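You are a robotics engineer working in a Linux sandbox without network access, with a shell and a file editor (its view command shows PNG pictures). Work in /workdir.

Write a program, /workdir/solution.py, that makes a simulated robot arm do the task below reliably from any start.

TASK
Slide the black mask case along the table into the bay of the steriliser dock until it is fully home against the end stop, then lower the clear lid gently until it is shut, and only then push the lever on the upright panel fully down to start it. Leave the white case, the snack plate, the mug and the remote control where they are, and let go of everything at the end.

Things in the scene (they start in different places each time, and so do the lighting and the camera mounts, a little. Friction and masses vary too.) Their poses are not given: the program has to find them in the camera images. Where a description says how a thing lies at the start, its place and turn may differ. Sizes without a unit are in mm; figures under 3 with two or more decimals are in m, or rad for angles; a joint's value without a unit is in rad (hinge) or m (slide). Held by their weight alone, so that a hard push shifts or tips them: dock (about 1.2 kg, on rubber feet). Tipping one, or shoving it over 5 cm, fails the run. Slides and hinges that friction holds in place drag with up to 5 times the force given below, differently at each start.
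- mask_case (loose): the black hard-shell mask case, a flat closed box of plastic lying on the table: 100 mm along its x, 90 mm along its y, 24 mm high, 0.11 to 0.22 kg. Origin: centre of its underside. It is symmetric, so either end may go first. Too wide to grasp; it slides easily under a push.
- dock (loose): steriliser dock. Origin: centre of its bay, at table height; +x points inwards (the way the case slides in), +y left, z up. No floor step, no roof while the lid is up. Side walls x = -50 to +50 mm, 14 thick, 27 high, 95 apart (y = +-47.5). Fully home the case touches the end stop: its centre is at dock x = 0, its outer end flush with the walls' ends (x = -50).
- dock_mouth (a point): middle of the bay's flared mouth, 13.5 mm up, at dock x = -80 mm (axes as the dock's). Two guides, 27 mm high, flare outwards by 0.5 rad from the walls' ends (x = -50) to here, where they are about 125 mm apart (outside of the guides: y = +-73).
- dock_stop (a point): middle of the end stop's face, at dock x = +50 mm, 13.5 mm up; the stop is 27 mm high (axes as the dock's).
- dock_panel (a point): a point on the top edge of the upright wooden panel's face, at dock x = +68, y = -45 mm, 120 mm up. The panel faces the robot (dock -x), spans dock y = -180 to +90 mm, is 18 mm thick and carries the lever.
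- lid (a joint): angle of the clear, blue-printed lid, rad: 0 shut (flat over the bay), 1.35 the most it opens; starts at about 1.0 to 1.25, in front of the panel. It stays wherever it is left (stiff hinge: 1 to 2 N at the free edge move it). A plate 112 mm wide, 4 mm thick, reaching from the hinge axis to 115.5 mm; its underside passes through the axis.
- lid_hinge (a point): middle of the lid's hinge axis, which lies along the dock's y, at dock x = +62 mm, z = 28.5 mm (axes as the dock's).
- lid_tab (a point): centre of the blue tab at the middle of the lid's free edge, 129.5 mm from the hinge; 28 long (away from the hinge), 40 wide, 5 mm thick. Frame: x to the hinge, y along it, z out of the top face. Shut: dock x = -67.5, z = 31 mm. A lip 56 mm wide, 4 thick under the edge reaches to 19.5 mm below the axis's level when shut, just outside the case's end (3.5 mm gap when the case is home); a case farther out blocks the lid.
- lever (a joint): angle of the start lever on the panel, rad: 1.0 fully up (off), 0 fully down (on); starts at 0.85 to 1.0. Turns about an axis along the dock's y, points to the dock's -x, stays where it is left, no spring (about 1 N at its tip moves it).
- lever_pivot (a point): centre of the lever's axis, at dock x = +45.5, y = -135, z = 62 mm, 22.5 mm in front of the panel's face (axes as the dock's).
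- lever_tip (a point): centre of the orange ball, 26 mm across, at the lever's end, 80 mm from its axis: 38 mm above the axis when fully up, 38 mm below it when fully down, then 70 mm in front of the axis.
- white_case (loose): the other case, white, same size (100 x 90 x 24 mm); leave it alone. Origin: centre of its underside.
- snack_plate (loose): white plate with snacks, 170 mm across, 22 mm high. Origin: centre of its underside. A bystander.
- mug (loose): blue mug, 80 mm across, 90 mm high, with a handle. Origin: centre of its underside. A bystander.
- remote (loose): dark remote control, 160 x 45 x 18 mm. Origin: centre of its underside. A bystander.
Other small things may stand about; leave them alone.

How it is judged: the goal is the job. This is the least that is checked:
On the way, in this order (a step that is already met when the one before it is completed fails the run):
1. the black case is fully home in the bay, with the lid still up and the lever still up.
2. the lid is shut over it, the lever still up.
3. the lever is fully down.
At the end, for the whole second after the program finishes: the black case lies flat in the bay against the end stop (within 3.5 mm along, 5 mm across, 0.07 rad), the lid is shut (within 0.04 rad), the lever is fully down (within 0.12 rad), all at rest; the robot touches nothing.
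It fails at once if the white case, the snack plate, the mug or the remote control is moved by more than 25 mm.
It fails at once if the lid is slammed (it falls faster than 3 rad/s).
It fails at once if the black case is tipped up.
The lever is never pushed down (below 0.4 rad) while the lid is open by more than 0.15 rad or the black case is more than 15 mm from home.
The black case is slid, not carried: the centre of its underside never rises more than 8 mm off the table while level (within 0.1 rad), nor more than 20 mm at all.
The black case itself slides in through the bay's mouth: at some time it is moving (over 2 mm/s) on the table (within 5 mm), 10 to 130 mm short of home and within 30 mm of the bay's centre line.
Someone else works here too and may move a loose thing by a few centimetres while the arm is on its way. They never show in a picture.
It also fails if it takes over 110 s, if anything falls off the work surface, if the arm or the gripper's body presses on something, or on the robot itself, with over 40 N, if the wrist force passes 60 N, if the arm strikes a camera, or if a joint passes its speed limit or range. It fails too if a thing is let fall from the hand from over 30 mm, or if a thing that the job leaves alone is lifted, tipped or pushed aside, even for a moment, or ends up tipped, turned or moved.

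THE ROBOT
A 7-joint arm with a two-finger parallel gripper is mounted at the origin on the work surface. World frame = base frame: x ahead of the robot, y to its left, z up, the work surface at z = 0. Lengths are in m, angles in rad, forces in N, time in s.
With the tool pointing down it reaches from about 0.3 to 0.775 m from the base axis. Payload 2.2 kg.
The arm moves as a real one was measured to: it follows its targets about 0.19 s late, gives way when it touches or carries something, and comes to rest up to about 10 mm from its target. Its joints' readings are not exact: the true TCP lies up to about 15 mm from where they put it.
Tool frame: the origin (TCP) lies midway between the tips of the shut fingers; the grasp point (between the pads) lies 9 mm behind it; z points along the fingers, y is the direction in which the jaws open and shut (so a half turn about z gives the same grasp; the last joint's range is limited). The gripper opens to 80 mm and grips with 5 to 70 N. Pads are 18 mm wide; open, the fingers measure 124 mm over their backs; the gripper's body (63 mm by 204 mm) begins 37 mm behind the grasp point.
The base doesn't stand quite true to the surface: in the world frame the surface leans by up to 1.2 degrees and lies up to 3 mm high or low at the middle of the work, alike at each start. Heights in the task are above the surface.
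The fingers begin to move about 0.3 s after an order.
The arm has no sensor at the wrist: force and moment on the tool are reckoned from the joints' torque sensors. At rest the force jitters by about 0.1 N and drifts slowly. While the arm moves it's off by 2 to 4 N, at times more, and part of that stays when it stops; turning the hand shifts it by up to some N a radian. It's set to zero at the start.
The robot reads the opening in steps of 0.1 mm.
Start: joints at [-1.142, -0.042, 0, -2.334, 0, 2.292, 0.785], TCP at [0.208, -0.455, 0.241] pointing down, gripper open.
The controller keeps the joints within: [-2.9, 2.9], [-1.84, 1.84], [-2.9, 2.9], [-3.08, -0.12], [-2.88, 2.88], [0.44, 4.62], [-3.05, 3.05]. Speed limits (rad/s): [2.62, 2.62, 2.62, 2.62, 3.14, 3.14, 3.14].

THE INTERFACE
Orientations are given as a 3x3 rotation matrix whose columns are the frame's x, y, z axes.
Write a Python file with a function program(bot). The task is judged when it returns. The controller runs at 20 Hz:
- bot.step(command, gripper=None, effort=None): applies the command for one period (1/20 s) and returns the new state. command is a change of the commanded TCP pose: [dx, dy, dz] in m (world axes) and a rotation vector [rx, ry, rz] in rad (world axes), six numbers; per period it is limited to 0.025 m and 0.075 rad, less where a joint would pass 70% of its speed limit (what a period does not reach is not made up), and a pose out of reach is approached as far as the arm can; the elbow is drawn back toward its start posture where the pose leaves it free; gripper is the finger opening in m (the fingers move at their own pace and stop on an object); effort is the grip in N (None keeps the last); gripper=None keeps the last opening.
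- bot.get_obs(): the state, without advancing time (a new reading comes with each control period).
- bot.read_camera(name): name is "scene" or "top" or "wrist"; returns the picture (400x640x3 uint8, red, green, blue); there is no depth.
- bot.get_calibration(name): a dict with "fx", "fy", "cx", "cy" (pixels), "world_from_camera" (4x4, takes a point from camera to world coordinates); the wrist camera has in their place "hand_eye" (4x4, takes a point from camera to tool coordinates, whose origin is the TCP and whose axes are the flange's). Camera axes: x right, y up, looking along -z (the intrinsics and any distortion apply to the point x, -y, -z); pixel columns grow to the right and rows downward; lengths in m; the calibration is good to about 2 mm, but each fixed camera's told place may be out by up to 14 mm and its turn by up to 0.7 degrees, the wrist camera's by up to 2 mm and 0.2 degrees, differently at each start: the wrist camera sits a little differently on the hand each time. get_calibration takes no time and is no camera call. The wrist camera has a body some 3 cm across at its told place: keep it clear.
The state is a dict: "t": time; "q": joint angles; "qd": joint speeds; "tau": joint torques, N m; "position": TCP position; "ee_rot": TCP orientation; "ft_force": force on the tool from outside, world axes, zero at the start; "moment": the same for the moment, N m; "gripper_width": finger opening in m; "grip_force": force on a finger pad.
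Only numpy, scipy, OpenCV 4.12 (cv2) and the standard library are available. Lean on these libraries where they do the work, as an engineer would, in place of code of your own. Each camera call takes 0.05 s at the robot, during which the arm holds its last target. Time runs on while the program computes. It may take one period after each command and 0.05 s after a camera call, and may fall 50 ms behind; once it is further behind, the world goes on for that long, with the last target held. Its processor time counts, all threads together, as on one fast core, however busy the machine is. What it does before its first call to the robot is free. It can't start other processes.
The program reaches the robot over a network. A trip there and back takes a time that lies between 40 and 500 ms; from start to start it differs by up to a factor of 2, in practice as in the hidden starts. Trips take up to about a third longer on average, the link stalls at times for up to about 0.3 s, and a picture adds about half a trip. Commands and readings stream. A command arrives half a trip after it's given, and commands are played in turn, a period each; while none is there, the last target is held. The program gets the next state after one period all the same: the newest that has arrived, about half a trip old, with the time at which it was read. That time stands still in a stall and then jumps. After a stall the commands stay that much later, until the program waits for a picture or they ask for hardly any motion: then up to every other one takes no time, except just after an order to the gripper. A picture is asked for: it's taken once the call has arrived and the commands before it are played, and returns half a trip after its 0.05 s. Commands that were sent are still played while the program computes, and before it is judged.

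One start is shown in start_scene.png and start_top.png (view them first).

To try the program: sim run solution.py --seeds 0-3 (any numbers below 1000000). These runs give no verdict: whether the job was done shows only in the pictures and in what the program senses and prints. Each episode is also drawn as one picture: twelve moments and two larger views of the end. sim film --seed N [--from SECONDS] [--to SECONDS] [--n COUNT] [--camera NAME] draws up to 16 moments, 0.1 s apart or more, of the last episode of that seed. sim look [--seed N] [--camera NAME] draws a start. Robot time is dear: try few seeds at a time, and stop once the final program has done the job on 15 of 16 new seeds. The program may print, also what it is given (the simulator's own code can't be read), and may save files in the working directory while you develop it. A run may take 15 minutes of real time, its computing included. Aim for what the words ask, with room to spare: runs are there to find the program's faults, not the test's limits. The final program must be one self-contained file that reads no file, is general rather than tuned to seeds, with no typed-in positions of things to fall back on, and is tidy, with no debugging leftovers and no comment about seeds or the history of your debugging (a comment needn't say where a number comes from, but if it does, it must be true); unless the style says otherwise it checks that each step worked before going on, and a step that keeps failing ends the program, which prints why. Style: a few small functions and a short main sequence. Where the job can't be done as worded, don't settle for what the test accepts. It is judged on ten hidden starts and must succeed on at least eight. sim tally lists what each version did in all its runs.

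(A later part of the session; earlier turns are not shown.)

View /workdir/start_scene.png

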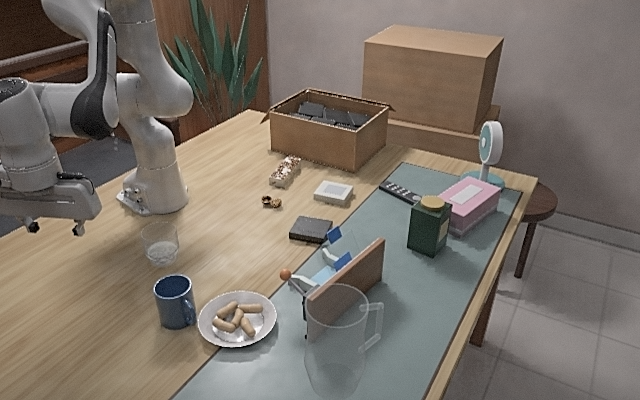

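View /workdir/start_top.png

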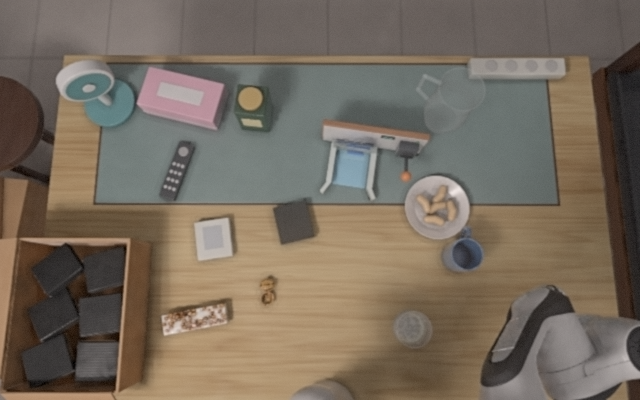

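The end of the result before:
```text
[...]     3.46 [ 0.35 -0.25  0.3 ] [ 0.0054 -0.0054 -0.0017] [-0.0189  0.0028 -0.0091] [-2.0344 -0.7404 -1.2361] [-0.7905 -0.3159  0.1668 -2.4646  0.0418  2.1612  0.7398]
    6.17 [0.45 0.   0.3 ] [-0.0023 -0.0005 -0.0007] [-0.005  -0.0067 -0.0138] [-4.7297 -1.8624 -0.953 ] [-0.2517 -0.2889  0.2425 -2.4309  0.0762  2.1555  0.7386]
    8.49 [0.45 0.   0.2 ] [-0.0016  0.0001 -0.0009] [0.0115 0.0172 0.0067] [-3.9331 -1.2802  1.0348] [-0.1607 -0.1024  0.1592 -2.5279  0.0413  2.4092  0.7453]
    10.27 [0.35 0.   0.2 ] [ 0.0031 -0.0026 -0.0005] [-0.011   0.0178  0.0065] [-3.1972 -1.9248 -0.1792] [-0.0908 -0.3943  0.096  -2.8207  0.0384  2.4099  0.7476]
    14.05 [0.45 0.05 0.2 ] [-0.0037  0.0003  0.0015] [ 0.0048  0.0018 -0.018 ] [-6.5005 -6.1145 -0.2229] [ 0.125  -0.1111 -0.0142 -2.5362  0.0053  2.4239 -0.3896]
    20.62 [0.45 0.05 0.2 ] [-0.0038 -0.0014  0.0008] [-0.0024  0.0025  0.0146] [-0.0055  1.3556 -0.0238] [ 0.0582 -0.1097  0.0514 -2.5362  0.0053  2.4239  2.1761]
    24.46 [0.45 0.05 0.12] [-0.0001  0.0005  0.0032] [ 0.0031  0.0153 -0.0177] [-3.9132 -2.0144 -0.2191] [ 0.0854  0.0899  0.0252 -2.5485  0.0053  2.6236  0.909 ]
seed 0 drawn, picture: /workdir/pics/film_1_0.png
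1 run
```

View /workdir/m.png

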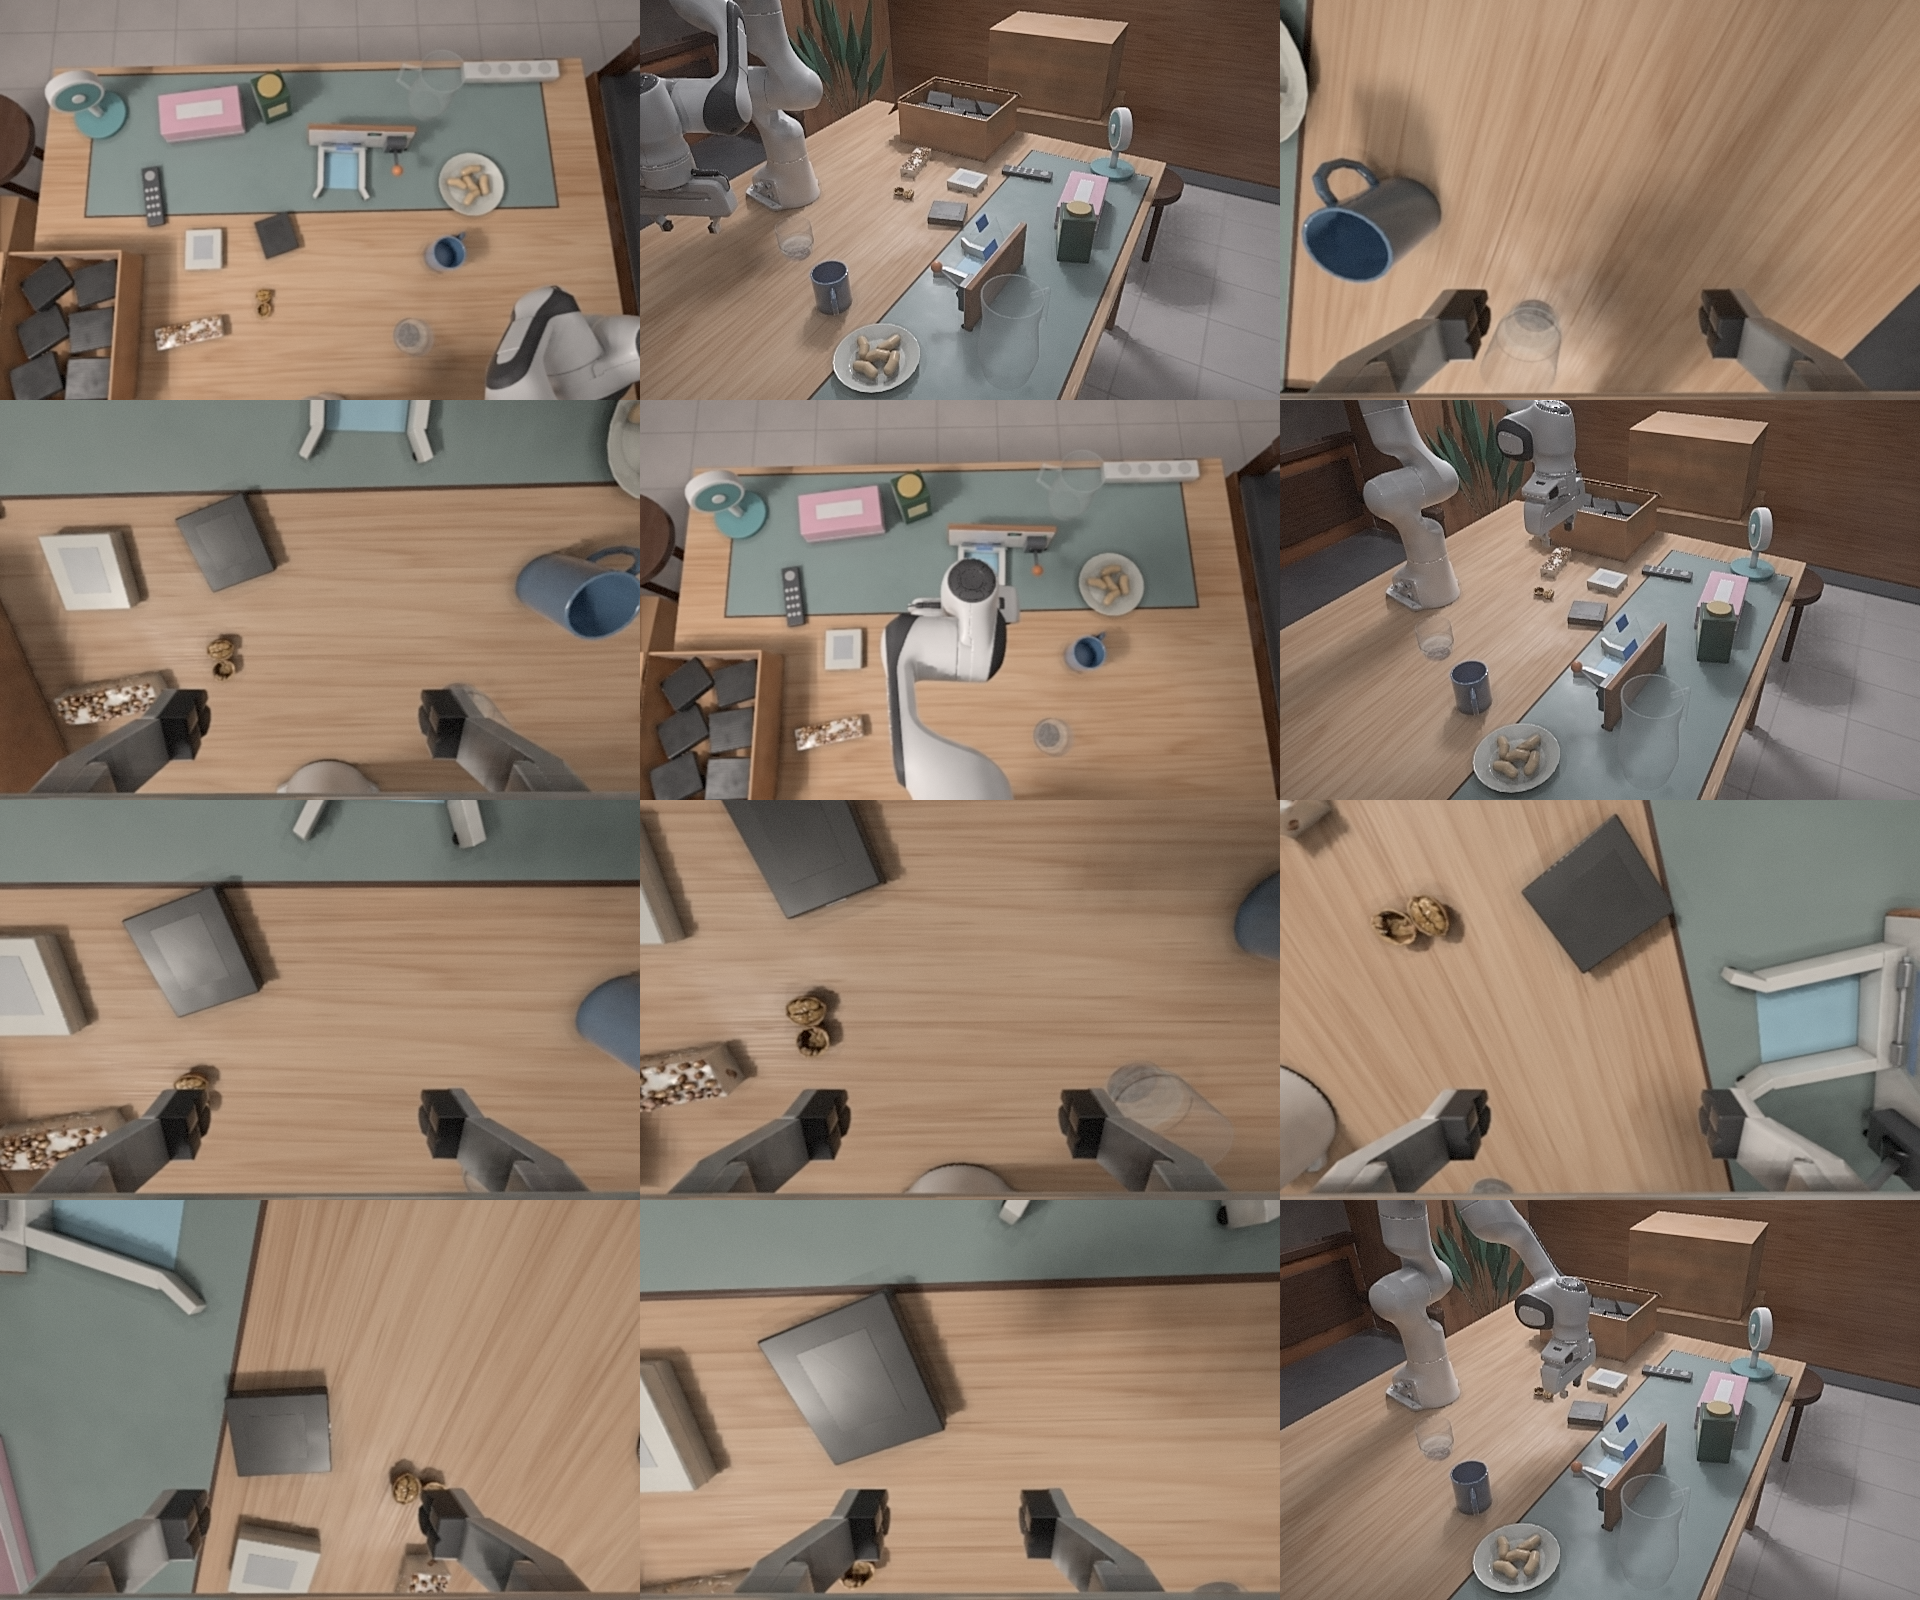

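```bash
cd /workdir; cat > probe2.py <<'E'
import numpy as np, cv2, pickle, time
from scipy.spatial.transform import Rotation as Ro
def program(bot):
    np.set_printoptions(precision=4,suppress=True)
    o=bot.get_obs()
    cal={n:bot.get_calibration(n) for n in("scene","top","wrist")}
    D=dict(cal=cal,shots=[],log=[])
    c=dict(p=np.array(o['position']),yaw=-1.142)
    def shot(n):
        im=bot.read_camera(n); D['shots'].append((n,im,bot.get_obs()));return im
    def go(p,yaw,v=.25,hold=10,g=None):
        p=np.array(p);d=p-c['p'];r=np.array([0,0,yaw-c['yaw']])
        n=int(max(np.linalg.norm(d)/v,np.linalg.norm(r)/1.4,.2)*20*1.58)
        s=np.diff(.5-.5*np.cos(np.linspace(0,np.pi,n+1)))
        for k in list(s)+[0]*hold:
            o=bot.step(np.r_[d*k,r*k],gripper=g);c['p']=c['p']+d*k;D['log'].append((c['p'].copy(),o))
        c['yaw']=yaw
        print(round(o['t'],2),p,o['position']-p,o['ft_force'],o['moment'],o['q'])
    im=shot('top')
    h=cv2.cvtColor(im,cv2.COLOR_RGB2HSV)
    m=cv2.inRange(h,(95,60,130),(110,160,255));n,l,st,ce=cv2.connectedComponentsWithStats(m);u,v=ce[1+st[1:,4].argmax()]
    k=cal['top'];T=k['world_from_camera'];r=T[:3,:3]@[(u-k['cx'])/k['fx'],-(v-k['cy'])/k['fy'],-1];P=T[:3,3]-r*T[2,3]/r[2];print(P)
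    go([P[0]-.085,P[1],.25],np.pi);shot('wrist');shot('scene')
    go([P[0]-.13,P[1],.12],np.pi,g=0);shot('wrist')
    pickle.dump(D,open('d/v_%d.pkl'%int(cal['top']['fx']*1000),'wb'))
E
sim run probe2.py --seeds 2-6; python3 -c "
import pickle,cv2,numpy as np,glob,os
R=[]
for i,f in enumerate(sorted(glob.glob('d/v_*'),key=os.path.getmtime)):
  D=pickle.load(open(f,'rb'));R.append(np.hstack([D['shots'][j][1][...,::-1] for j in (0,1,3)]))
cv2.imwrite('m.png',np.vstack(R))"
```

View /workdir/m.png

```text
seed 2: ran (9.34 s, 0.16 s of it while the program computed)
  peaks (forces smoothed over 0.04 s; joint_speed as a share of its limit): {'wrist_N': 1.35, 'joint_speed': 0.33}; upsets: ['mask_case was moved 19 mm at 7.1 s']
  printed:
    [ 0.6566 -0.05    0.    ]
    5.65 [ 0.5716 -0.05    0.25  ] [-0.0019  0.0024 -0.0004] [-2.9187 -0.995   0.5917] [ 0.0581 -0.1321  0.2141] [-0.2778  0.1393  0.1966 -2.0863 -0.0201  2.2395 -2.4087]
    7.62 [ 0.5266 -0.05    0.12  ] [-0.0012  0.0016 -0.0013] [-2.0446  0.1304  0.5826] [ 0.0007 -0.1207  0.1415] [-0.2094  0.2733  0.1127 -2.2892 -0.0336  2.5412 -2.4135]
seed 3: ran (9.38 s, 0.25 s of it while the program computed)
  peaks (forces smoothed over 0.04 s; joint_speed as a share of its limit): {'wrist_N': 1.35, 'joint_speed': 0.32}; upsets: ['mask_case was moved 25 mm at 4.3 s']
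  printed:
    [ 0.6578 -0.0311  0.    ]
    5.75 [ 0.5728 -0.0311  0.25  ] [-0.0019  0.0021 -0.0004] [-0.1107 -1.9725 -1.7153] [-0.2062 -0.0442  0.0837] [-0.2444  0.1391  0.1957 -2.0867 -0.0202  2.2397 -2.3764]
    7.67 [ 0.5278 -0.0311  0.12  ] [-0.0011  0.0016 -0.0013] [-0.5586 -2.3112 -0.8931] [-0.221  -0.0507  0.107 ] [-0.1754  0.2728  0.1143 -2.2901 -0.0338  2.5419 -2.3796]
seed 4: ran (9.6 s, 0.15 s of it while the program computed)
  peaks (forces smoothed over 0.04 s; joint_speed as a share of its limit): {'wrist_N': 1.2, 'joint_speed': 0.31}
  printed:
    [0.5942 0.0298 0.    ]
    5.68 [0.5092 0.0298 0.25  ] [-0.0022  0.0012 -0.0007] [ 1.9104  3.3613 -0.0498] [ 0.4362 -0.2825  0.0849] [-0.0888 -0.0411  0.1471 -2.314   0.0191  2.2914 -2.284 ]
    7.86 [0.4642 0.0298 0.12  ] [-0.0013  0.0003 -0.0005] [ 3.5141  3.7948 -0.2628] [ 0.5194 -0.5666  0.0333] [-0.0311  0.1267  0.0916 -2.5092 -0.0004  2.6167 -2.2925]
seed 5: ran (9.18 s, 0.15 s of it while the program computed)
  peaks (forces smoothed over 0.04 s; joint_speed as a share of its limit): {'wrist_N': 1.25, 'joint_speed': 0.29}
  printed:
    [ 0.6181  0.0859 -0.    ]
    5.63 [0.5331 0.0859 0.25  ] [-0.0019  0.0016 -0.0006] [ 2.9448 -3.7994 -0.0764] [-1.2149 -0.9195  0.0726] [-0.0153  0.0449  0.1765 -2.2086  0.0045  2.2705 -2.1784]
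    7.57 [0.4881 0.0859 0.12  ] [-0.0011 -0.0001 -0.0008] [ 2.3372 -3.1066  0.2534] [-1.0324 -0.8177  0.0799] [ 0.0596  0.1968  0.1088 -2.4063 -0.0152  2.5837 -2.181 ]
seed 6: ran (9.17 s)
  peaks (forces smoothed over 0.04 s; joint_speed as a share of its limit): {'wrist_N': 1.35, 'joint_speed': 0.29}
  printed:
    [0.6357 0.1039 0.    ]
    5.47 [0.5507 0.1039 0.25  ] [-0.0026  0.0016 -0.0003] [-2.1149 -4.3948  0.6534] [-0.618   0.2519 -0.2025] [-0.0143  0.1009  0.2047 -2.1371 -0.0106  2.2536 -2.1372]
    7.54 [0.5057 0.1039 0.12  ] [-0.0011 -0.0001 -0.0012] [ 0.3155 -3.96    2.0753] [-0.3348 -0.2945 -0.4186] [ 0.079   0.2447  0.118  -2.3341 -0.0267  2.5586 -2.1446]
seed 2 drawn, picture: /workdir/pics/film_6_2.png
seed 3 drawn, picture: /workdir/pics/film_6_3.png
seed 4 drawn, picture: /workdir/pics/film_6_4.png
seed 5 drawn, picture: /workdir/pics/film_6_5.png
seed 6 drawn, picture: /workdir/pics/film_6_6.png
5 run
```

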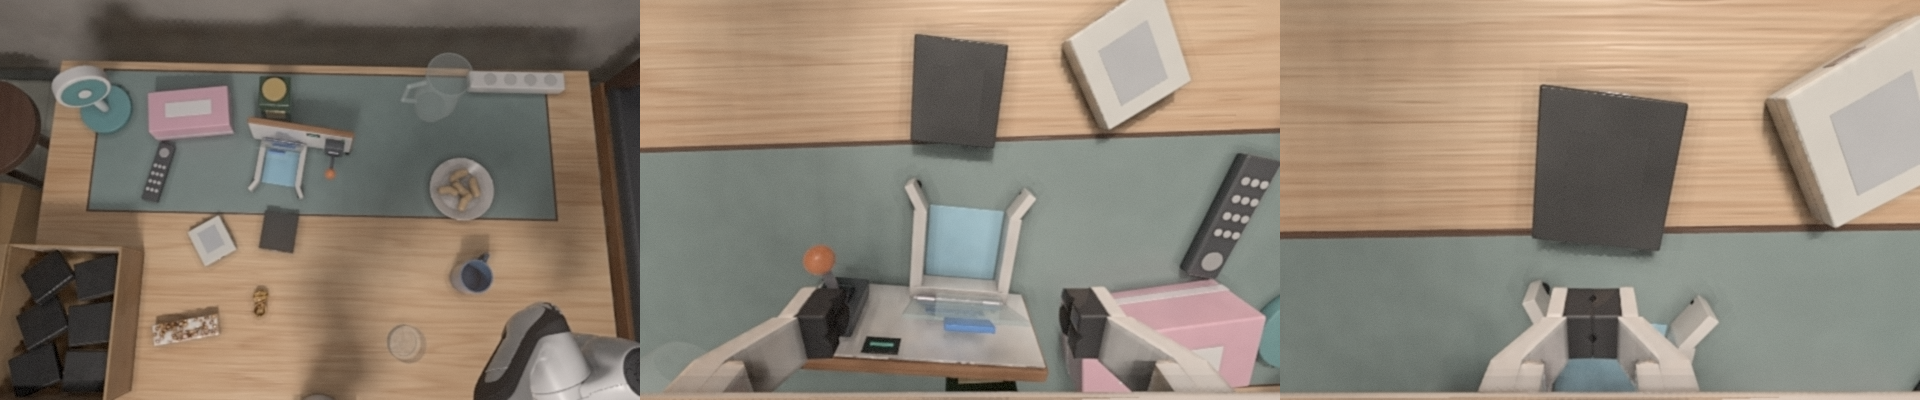

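```bash
cd /workdir; python3 -c "
import pickle,cv2,numpy as np,glob,os
D=pickle.load(open(glob.glob('d/v_*')[0],'rb'));print(D['cal']['wrist'])
im=D['shots'][1][1]
cv2.imwrite('m.png',cv2.resize(im[10:390,130:450,::-1],None,fx=4,fy=4,interpolation=cv2.INTER_CUBIC))
for u,v in[(320,90),(200,90),(200,200),(325,240),(277,240),(330,326),(180,260),(325,283),(320,152)]:print(u,v,im[v,u],cv2.cvtColor(im,cv2.COLOR_RGB2HSV)[v,u])
import matplotlib
"; python3 -c "
import pickle,numpy as np
np.set_printoptions(precision=4,suppress=True,linewidth=150)
D=pickle.load(open('d/probe.pkl','rb'))
for p,o in D['log'][100:200:2]:print(round(o['t'],2),p,(o['position']-p)*1000,o['ft_force'],o['moment'])"
```

View /workdir/m.png

```text
{'fx': 292.69241457832015, 'fy': 292.69241457832015, 'cx': 321.8257582162668, 'cy': 199.34892940335558, 'hand_eye': array([[ 4.57368814e-04,  9.38916807e-01,  3.44143894e-01,
         7.53090951e-02],
       [ 9.99999856e-01, -3.32522109e-04, -4.21794935e-04,
         3.55489462e-03],
       [-2.81594901e-04,  3.44144037e-01, -9.38916824e-01,
        -9.17032577e-02],
       [ 0.00000000e+00,  0.00000000e+00,  0.00000000e+00,
         1.00000000e+00]])}
320 90 [86 82 78] [15 24 86]
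200 90 [192 160 131] [ 14  81 192]
200 200 [118 125 118] [ 60  14 125]
325 240 [156 183 190] [ 96  46 190]
277 240 [190 179 170] [ 14  27 190]
330 326 [120 151 192] [107  96 192]
180 260 [172 110  78] [ 10 139 172]
325 283 [167 164 159] [ 19  12 167]
320 152 [75 79 75] [60 13 79]
5.92 [0.45 0.   0.3 ] [-2.5644 -0.2054 -0.7518] [-4.3887 -2.3728 -0.8584] [-0.415   0.8072  0.1789]
6.01 [0.45 0.   0.3 ] [-2.3666 -0.3503 -0.8027] [-4.6712 -2.1658 -0.8806] [-0.368   0.816   0.1848]
6.12 [0.45 0.   0.3 ] [-2.3257 -0.5389 -0.7398] [-4.6394 -1.9714 -1.1291] [-0.3385  0.8291  0.1958]
7.15 [0.45   0.     0.2987] [-2.3092  0.8584  0.7352] [-4.4461 -1.9565 -1.2536] [-0.3442  0.7714  0.186 ]
7.25 [0.45   0.     0.2891] [-2.3104  0.8576 10.3899] [-4.4189 -1.9457 -1.1667] [-0.3383  0.766   0.1873]
7.35 [0.45   0.     0.2717] [-2.3108  0.8584 27.7852] [-4.1785 -1.6114 -0.8931] [-0.3467  0.7617  0.1906]
7.44 [0.45 0.   0.25] [-2.3312  0.8383 49.2597] [-4.3555 -1.9587 -0.901 ] [-0.3631  0.7441  0.1823]
7.55 [0.45   0.     0.2283] [-2.4982  0.8674 68.3565] [-3.7714 -0.8134  0.7726] [-0.1264  0.6517  0.163 ]
7.65 [0.45   0.     0.2109] [-1.4201  0.7323 77.189 ] [-3.0921 -0.5711  1.6189] [-0.0468  0.5359  0.149 ]
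7.74 [0.45   0.     0.2013] [-0.4115  0.3768 71.6071] [-3.1778  0.1779  0.8473] [0.039  0.5535 0.163 ]
7.85 [ 0.45 -0.    0.2 ] [-0.4    -0.0882 48.958 ] [-3.0445 -0.8163  0.887 ] [-0.058   0.5112  0.1382]
7.94 [ 0.45 -0.    0.2 ] [-1.1006 -0.3795 28.6052] [-3.6638 -1.1032 -0.4404] [-0.1823  0.614   0.1619]
8.05 [ 0.45 -0.    0.2 ] [-1.928  -0.4887 10.0377] [-3.4922 -0.4434 -0.351 ] [-0.039   0.5661  0.162 ]
8.14 [ 0.45 -0.    0.2 ] [-1.9637 -0.4051  1.7005] [-3.4018 -0.4782  0.4489] [0.0039 0.5776 0.1793]
8.25 [ 0.45 -0.    0.2 ] [-1.8433 -0.3494 -1.1015] [-3.8894 -1.1111  1.0675] [-0.0868  0.6497  0.1963]
8.33 [ 0.45 -0.    0.2 ] [-1.7278 -0.2109 -1.035 ] [-4.0297 -1.3753  1.2533] [-0.1047  0.676   0.1943]
8.44 [ 0.45 -0.    0.2 ] [-1.6534  0.0411 -0.967 ] [-4.3717 -1.0669  1.1795] [-0.1237  0.6916  0.2006]
8.87 [ 0.4489 -0.      0.2   ] [-0.5199  0.1492 -0.828 ] [-4.142  -1.1921  0.9739] [-0.1375  0.6773  0.2005]
8.97 [ 0.4405 -0.      0.2   ] [ 7.9387  0.2063 -0.8204] [-4.228  -1.3213  1.0782] [-0.1466  0.6839  0.1976]
9.07 [ 0.425 -0.     0.2  ] [23.3892  0.2357 -0.8182] [-4.1703 -1.3927  0.891 ] [-0.1585  0.6888  0.2046]
9.17 [ 0.4052 -0.      0.2   ] [43.1652  0.2209 -0.809 ] [-4.1427 -1.3165  1.0704] [-0.1535  0.6862  0.2049]
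9.27 [ 0.3845 -0.      0.2   ] [62.5064  0.1332 -1.4493] [-2.7653 -0.9945  1.6913] [-0.0846  0.5379  0.1848]
9.37 [ 0.3665 -0.      0.2   ] [73.4139 -0.2157 -3.52  ] [-0.8811 -0.6084  0.0492] [-0.0518  0.2088  0.0961]
9.45 [ 0.3543 -0.      0.2   ] [74.7908 -0.622  -5.3579] [-2.4879 -1.1606 -0.535 ] [-0.1901  0.4423  0.1506]
9.56 [ 0.35 -0.    0.2 ] [60.8444 -1.1045 -6.5773] [-2.4127 -1.5792 -1.0079] [-0.3091  0.4262  0.1287]
9.66 [ 0.35 -0.    0.2 ] [42.2748 -1.5152 -6.461 ] [-3.4696 -2.6856 -0.4657] [-0.3984  0.5578  0.159 ]
9.77 [ 0.35 -0.    0.2 ] [24.2617 -1.8897 -5.3598] [-4.2054 -2.377  -0.4221] [-0.4053  0.6038  0.1477]
9.85 [ 0.35 -0.    0.2 ] [13.9661 -2.1149 -4.138 ] [-3.0934 -1.9747  0.2512] [-0.3009  0.4584  0.0942]
9.97 [ 0.35 -0.    0.2 ] [ 6.0329 -2.3141 -2.2304] [-3.9381 -2.8897  0.266 ] [-0.4185  0.5674  0.1265]
10.07 [ 0.35 -0.    0.2 ] [ 3.6207 -2.4299 -1.0302] [-3.6893 -2.5282  0.1425] [-0.3582  0.595   0.136 ]
10.16 [ 0.35 -0.    0.2 ] [ 3.085  -2.5124 -0.5801] [-3.2145 -1.9158  0.2362] [-0.2828  0.542   0.1325]
10.27 [ 0.35 -0.    0.2 ] [ 3.0686 -2.5863 -0.54  ] [-3.1972 -1.9248 -0.1792] [-0.3125  0.5353  0.1316]
10.7 [0.3503 0.0002 0.2   ] [ 2.7688 -2.5487 -0.4733] [-3.0732 -2.0257  0.0312] [-0.3073  0.5339  0.1343]
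10.79 [0.3513 0.0006 0.2   ] [ 1.7967 -3.0099 -0.4712] [-3.3393 -2.1474  0.0163] [-0.3053  0.5471  0.1405]
10.9 [0.3529 0.0015 0.2   ] [ 0.1888 -3.7972 -0.4696] [-3.2157 -1.9804  0.269 ] [-0.3006  0.5399  0.1366]
11.0 [0.3551 0.0026 0.2   ] [-2.0277 -4.7217 -0.4598] [-3.0786 -2.1598 -0.2075] [-0.3202  0.5502  0.1349]
11.1 [0.3579 0.004  0.2   ] [-4.8265 -5.4054 -0.4436] [-3.6615 -2.914  -0.0243] [-0.4132  0.6152  0.1481]
11.2 [0.3613 0.0056 0.2   ] [-8.1691 -5.7658 -0.4209] [-4.1311 -2.858  -0.343 ] [-0.4653  0.716   0.1646]
11.3 [0.3652 0.0076 0.2   ] [-11.9573  -6.2399  -0.3664] [-5.0581 -3.2508 -0.3313] [-0.5281  0.8625  0.2156]
11.4 [0.3695 0.0097 0.2   ] [-15.7636  -6.8732  -0.1051] [-5.5444 -3.2631 -0.4615] [-0.5291  0.9302  0.2384]
11.49 [0.3742 0.0121 0.2   ] [-19.486   -7.6896   0.5796] [-5.9587 -3.0803 -1.2332] [-0.5433  0.9945  0.2567]
11.6 [0.3792 0.0146 0.2   ] [-22.1795  -8.1622   1.7295] [-6.1685 -2.6155 -0.7518] [-0.4328  1.0267  0.2772]
11.7 [0.3845 0.0173 0.2   ] [-24.2272  -8.7723   2.6322] [-5.905  -2.7391 -0.9265] [-0.4548  0.9979  0.2764]
11.79 [0.3901 0.02   0.2   ] [-26.0733  -9.4881   3.1545] [-5.3112 -2.8014 -1.2582] [-0.4853  0.9389  0.2682]
11.9 [0.3957 0.0229 0.2   ] [-26.7849  -9.7008   3.4629] [-4.634  -3.1701 -1.2115] [-0.5504  0.8093  0.2455]
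12.0 [0.4014 0.0257 0.2   ] [-27.5095  -9.9794   3.5865] [-5.0951 -3.437  -1.3334] [-0.6198  0.8714  0.2795]
12.1 [0.4071 0.0286 0.2   ] [-27.921  -10.1189   3.6551] [-5.6782 -3.7414 -1.0839] [-0.6322  0.9569  0.3158]
12.2 [0.4127 0.0314 0.2   ] [-28.03   -10.1167   3.7168] [-5.7189 -3.3931 -1.0765] [-0.6087  0.9935  0.3289]
12.29 [0.4181 0.0341 0.2   ] [-28.3191 -10.2094   3.7728] [-6.8251 -2.9861 -0.8496] [-0.5233  1.147   0.3689]
12.38 [0.4233 0.0367 0.2   ] [-28.3229 -10.1674   3.8148] [-7.29   -3.4738  0.2369] [-0.6134  1.2677  0.4178]
Traceback (most recent call last):
  File "<string>", line 7, in <module>
    import matplotlib
ModuleNotFoundError: No module named 'matplotlib'
```

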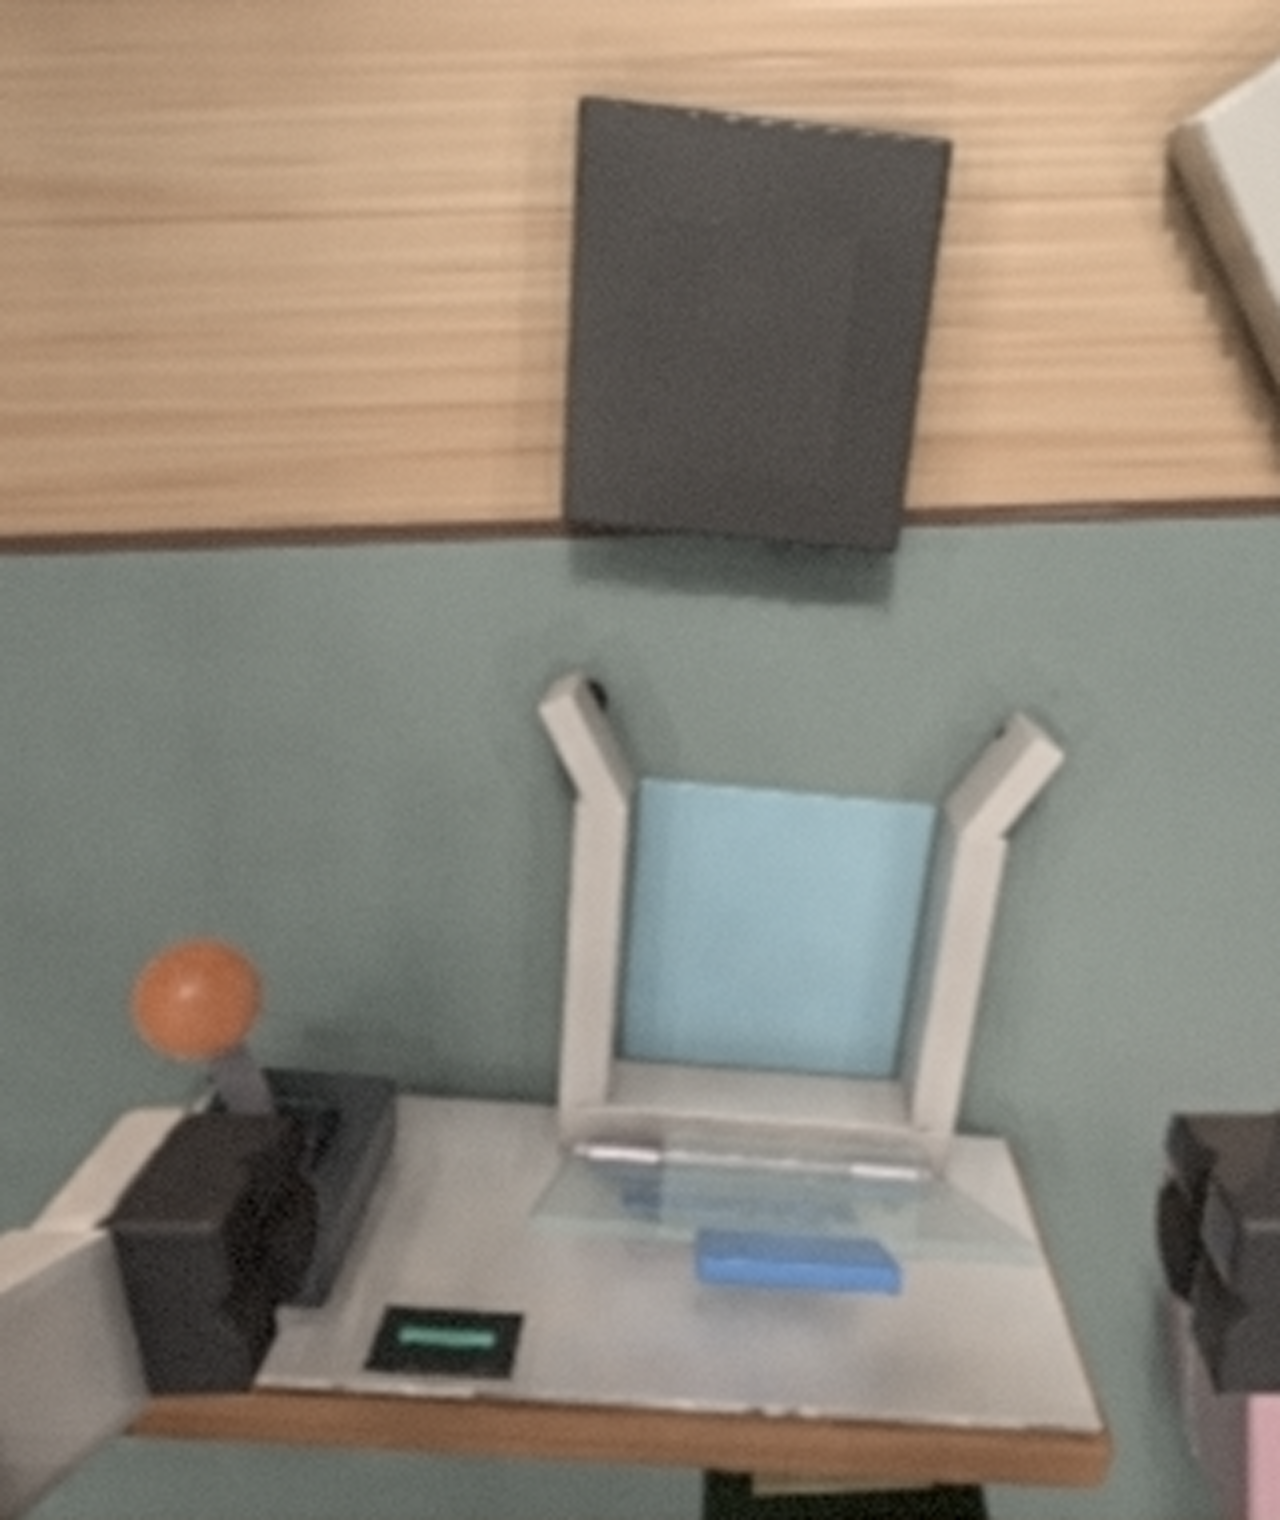

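```bash
cd /workdir; cat > vis.py <<'E'
import cv2
import numpy as np
from scipy.ndimage import map_coordinates
from scipy.optimize import least_squares
from scipy.spatial.transform import Rotation

cv2.setNumThreads(1)

# A pose is (x, y, z, yaw). Shapes are in their own frames, outlines counter-clockwise.
CASE_HALF = np.array([0.050, 0.045])
CASE_HEIGHT = 0.024
CASE_OUTLINE = CASE_HALF * [(1, 1), (-1, 1), (-1, -1), (1, -1)]
WALL_HEIGHT = 0.027
LEFT_WALL = np.array([(50, 61.5), (-50, 61.5), (-74.5, 73.5), (-80, 63), (-50, 47.5), (50, 47.5)]) / 1000
RIGHT_WALL = LEFT_WALL[::-1] * (1, -1)


class Failure(Exception):
    """A step of the job could not be done."""


def turn(yaw):
    return Rotation.from_euler("z", yaw).as_matrix()


def to_world(pose, points):
    return np.asarray(points) @ turn(pose[3]).T + pose[:3]


def to_local(pose, points):
    return (np.asarray(points) - pose[:3]) @ turn(pose[3])


def at_height(xy, z):
    return np.column_stack([xy, np.full(len(xy), z)])


class View:
    """A picture together with the place it was taken from."""

    def __init__(self, image, calibration, world_from_camera):
        self.image = cv2.GaussianBlur(image.astype(np.float32), (0, 0), 0.7) + 8
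        self.focal = np.array([calibration["fx"], -calibration["fy"]])
        self.centre = np.array([calibration["cx"], calibration["cy"]])
        self.rotation, self.eye = world_from_camera[:3, :3], world_from_camera[:3, 3]

    def project(self, points):
        p = (points - self.eye) @ self.rotation
        return self.centre + self.focal * p[..., :2] / -p[..., 2:]

    def colours(self, points):
        """Colours at a 2-D grid of world points."""
        pixels = self.project(points).astype(np.float32)
        return cv2.remap(self.image, pixels, None, cv2.INTER_LINEAR, borderMode=cv2.BORDER_REPLICATE)


def match_shape(view, feature, outlines, height, around, reach, yaws, cell):
    """Coarse pose, within reach of `around`, at which the outlines stand out most in feature(colours)."""
    half = int(0.11 / cell)
    xs, ys = (cell * np.arange(-int(r / cell) - half, int(r / cell) + half + 1) for r in reach)
    grid = np.stack(np.meshgrid(xs, ys, [height]), -1)[:, :, 0]
    plan = feature(view.colours(to_world(around, grid))).astype(np.float32)
    rim = np.ones((2 * int(0.009 / cell) + 1,) * 2, np.uint8)
    found = []
    for yaw in yaws:
        inside = np.zeros((2 * half + 1,) * 2, np.uint8)
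        for outline in outlines:
            corners = outline @ turn(yaw)[:2, :2].T / cell + half
            cv2.fillPoly(inside, [np.round(corners * 16).astype(np.int32)], 1, shift=4)
        outside = cv2.dilate(inside, rim) - inside
        template = (inside / inside.sum() - outside / outside.sum()).astype(np.float32)
        _, score, _, (i, j) = cv2.minMaxLoc(cv2.matchTemplate(plan, template, cv2.TM_CCORR))
        found.append((score, *to_world(around, [xs[i + half], ys[j + half], 0]), around[3] + yaw))
    return np.array(max(found)[1:])


def silhouette(outlines, height, eye):
    """Points along the edges of upright prisms as seen from eye, and their outward normals."""
    points, normals = [], []
    for outline in outlines:
        for a, b in zip(outline, np.roll(outline, -1, 0)):
            length = np.linalg.norm(b - a)
            normal = np.array([b[1] - a[1], a[0] - b[0], 0]) / length
            xy = a + np.outer(np.arange(0.004, length - 0.003, 0.003), (b - a) / length)
            facing = normal[:2] @ (eye[:2] - a) > 0
            points.append(at_height(xy, 0 if facing else height))
            normals.append(np.tile(normal, (len(xy), 1)))
    return np.vstack(points), np.vstack(normals)


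def fit_edges(view, pose, points, normals, polarity, height_weight):
    """Refine a pose on the picture's edges; also returns the share of points that lie on an edge."""
    brightness = np.log(view.image[..., 0] + view.image[..., 1])
    z0 = pose[2]
    for window in (6, 4, 2.5, 2):
        pixels = view.project(to_world(pose, points))
        along = view.project(to_world(pose, points + 1e-3 * np.cross(normals, (0, 0, 1)))) - pixels
        across = along[:, ::-1] * (1, -1) / np.linalg.norm(along, axis=1, keepdims=True)
        outward = view.project(to_world(pose, points + 1e-3 * normals)) - pixels
        across *= np.sign(np.sum(across * outward, 1, keepdims=True))
        offsets = np.arange(-window, window + 0.1, 0.25)
        probes = pixels[:, None] + offsets[:, None] * across[:, None]
        before, after = (map_coordinates(brightness, (probes + s * across[:, None]).T[::-1], order=1, mode="nearest").T
                         for s in (-0.75, 0.75))
        contrast = polarity * (after - before)
        peak = contrast.argmax(1)
        seen = (contrast.max(1) > 0.04) & (peak > 0) & (peak < len(offsets) - 1)
        edges = pixels + offsets[peak, None] * across

        def misses(p):
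            gaps = np.sum((view.project(to_world(p, points)) - edges) * across, 1)
            return np.append(gaps[seen], height_weight * (p[2] - z0))

        pose = least_squares(misses, pose, loss="soft_l1" if window > 3 else "cauchy", f_scale=0.6,
                             x_scale=(1, 1, 1, 10), max_nfev=15).x
    return pose, np.sum(np.abs(misses(pose)[:-1]) < 1.2) / len(points)


def white_ridges(colours):
    return cv2.morphologyEx(np.log(colours.min(2)), cv2.MORPH_TOPHAT, np.ones((13, 13))).clip(0, 0.5)
E
cat > t1.py <<'E'
from vis import *
import pickle,glob,time
np.set_printoptions(precision=4,suppress=True)
D=pickle.load(open(glob.glob('d/v_*')[0],'rb'));cal=D['cal']
def wv(s):
    T=np.eye(4);T[:3,:3]=s[2]['ee_rot'];T[:3,3]=s[2]['position'];return View(s[1],cal['wrist'],T@cal['wrist']['hand_eye'])
W=[LEFT_WALL,RIGHT_WALL]
out=[]
for i in range(1,13):
    im=cv2.imread(f'pics/look_{i}.png');v=View(im[...,::-1],cal['top'],cal['top']['world_from_camera'])
    t=time.time();p=match_shape(v,white_ridges,W,WALL_HEIGHT,np.array([.55,0,0,0]),(.25,.45),np.arange(-.8,.81,.08),.003);print(p,time.time()-t)
    for w in W: cv2.polylines(im,[v.project(to_world(p,at_height(w,.027))).round().astype(np.int32)],True,(0,0,255))
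    out.append(im[80:280,200:460])
cv2.imwrite('m.png',np.vstack([np.hstack(out[i:i+6]) for i in (0,6)]))
v=View(D['shots'][0][1],cal['top'],cal['top']['world_from_camera'])
p=match_shape(v,white_ridges,W,WALL_HEIGHT,np.array([.55,0,0,0]),(.25,.45),np.arange(-.8,.81,.08),.003);print(p)
v=wv(D['shots'][1])
p=match_shape(v,white_ridges,W,WALL_HEIGHT,p,(.05,.05),np.arange(-.24,.25,.03),.002);print(p)
pts,nr=silhouette(W,WALL_HEIGHT,to_local(p,v.eye))
t=time.time();p,q=fit_edges(v,p,pts,nr,-1,10);print(p,q,time.time()-t)
O=[]
for z in (.027,0):
  g=np.stack(np.meshgrid(np.arange(-400,400)/4000,np.arange(-400,400)/4000,[z]),-1)[:,:,0]
  o=np.ascontiguousarray((v.colours(to_world(p,g))-8).astype(np.uint8)[...,::-1])
  for w in W: cv2.polylines(o,[(w*4000+400).round().astype(np.int32)],True,(0,0,255))
  O.append(o)
cv2.imwrite('m2.png',np.hstack(O))
E
python3 t1.py
```

View /workdir/m.png

View /workdir/m2.png

```text
[ 0.637 -0.051  0.    -0.   ] 0.09929203987121582
[ 0.637  0.072  0.    -0.   ] 0.04330778121948242
[ 0.649 -0.036  0.     0.16 ] 0.04442429542541504
[ 0.667 -0.051  0.     0.08 ] 0.04502582550048828
[ 0.613  0.003  0.    -0.08 ] 0.044065237045288086
[0.619 0.093 0.    0.08 ] 0.04457402229309082
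[ 0.64   0.111  0.    -0.08 ] 0.04460883140563965
[ 0.61   0.072  0.    -0.16 ] 0.04839777946472168
[ 0.646  0.009  0.    -0.   ] 0.041022300720214844
[ 0.652 -0.042  0.    -0.08 ] 0.04143834114074707
[ 0.646 -0.018  0.    -0.08 ] 0.04181504249572754
[ 0.631 -0.126  0.    -0.08 ] 0.041889190673828125
[ 0.64   0.111  0.    -0.08 ]
[ 0.6561  0.1117  0.     -0.11  ]
[ 0.6555  0.1111  0.0142 -0.1292] 0.7831325301204819 0.042452335357666016
```

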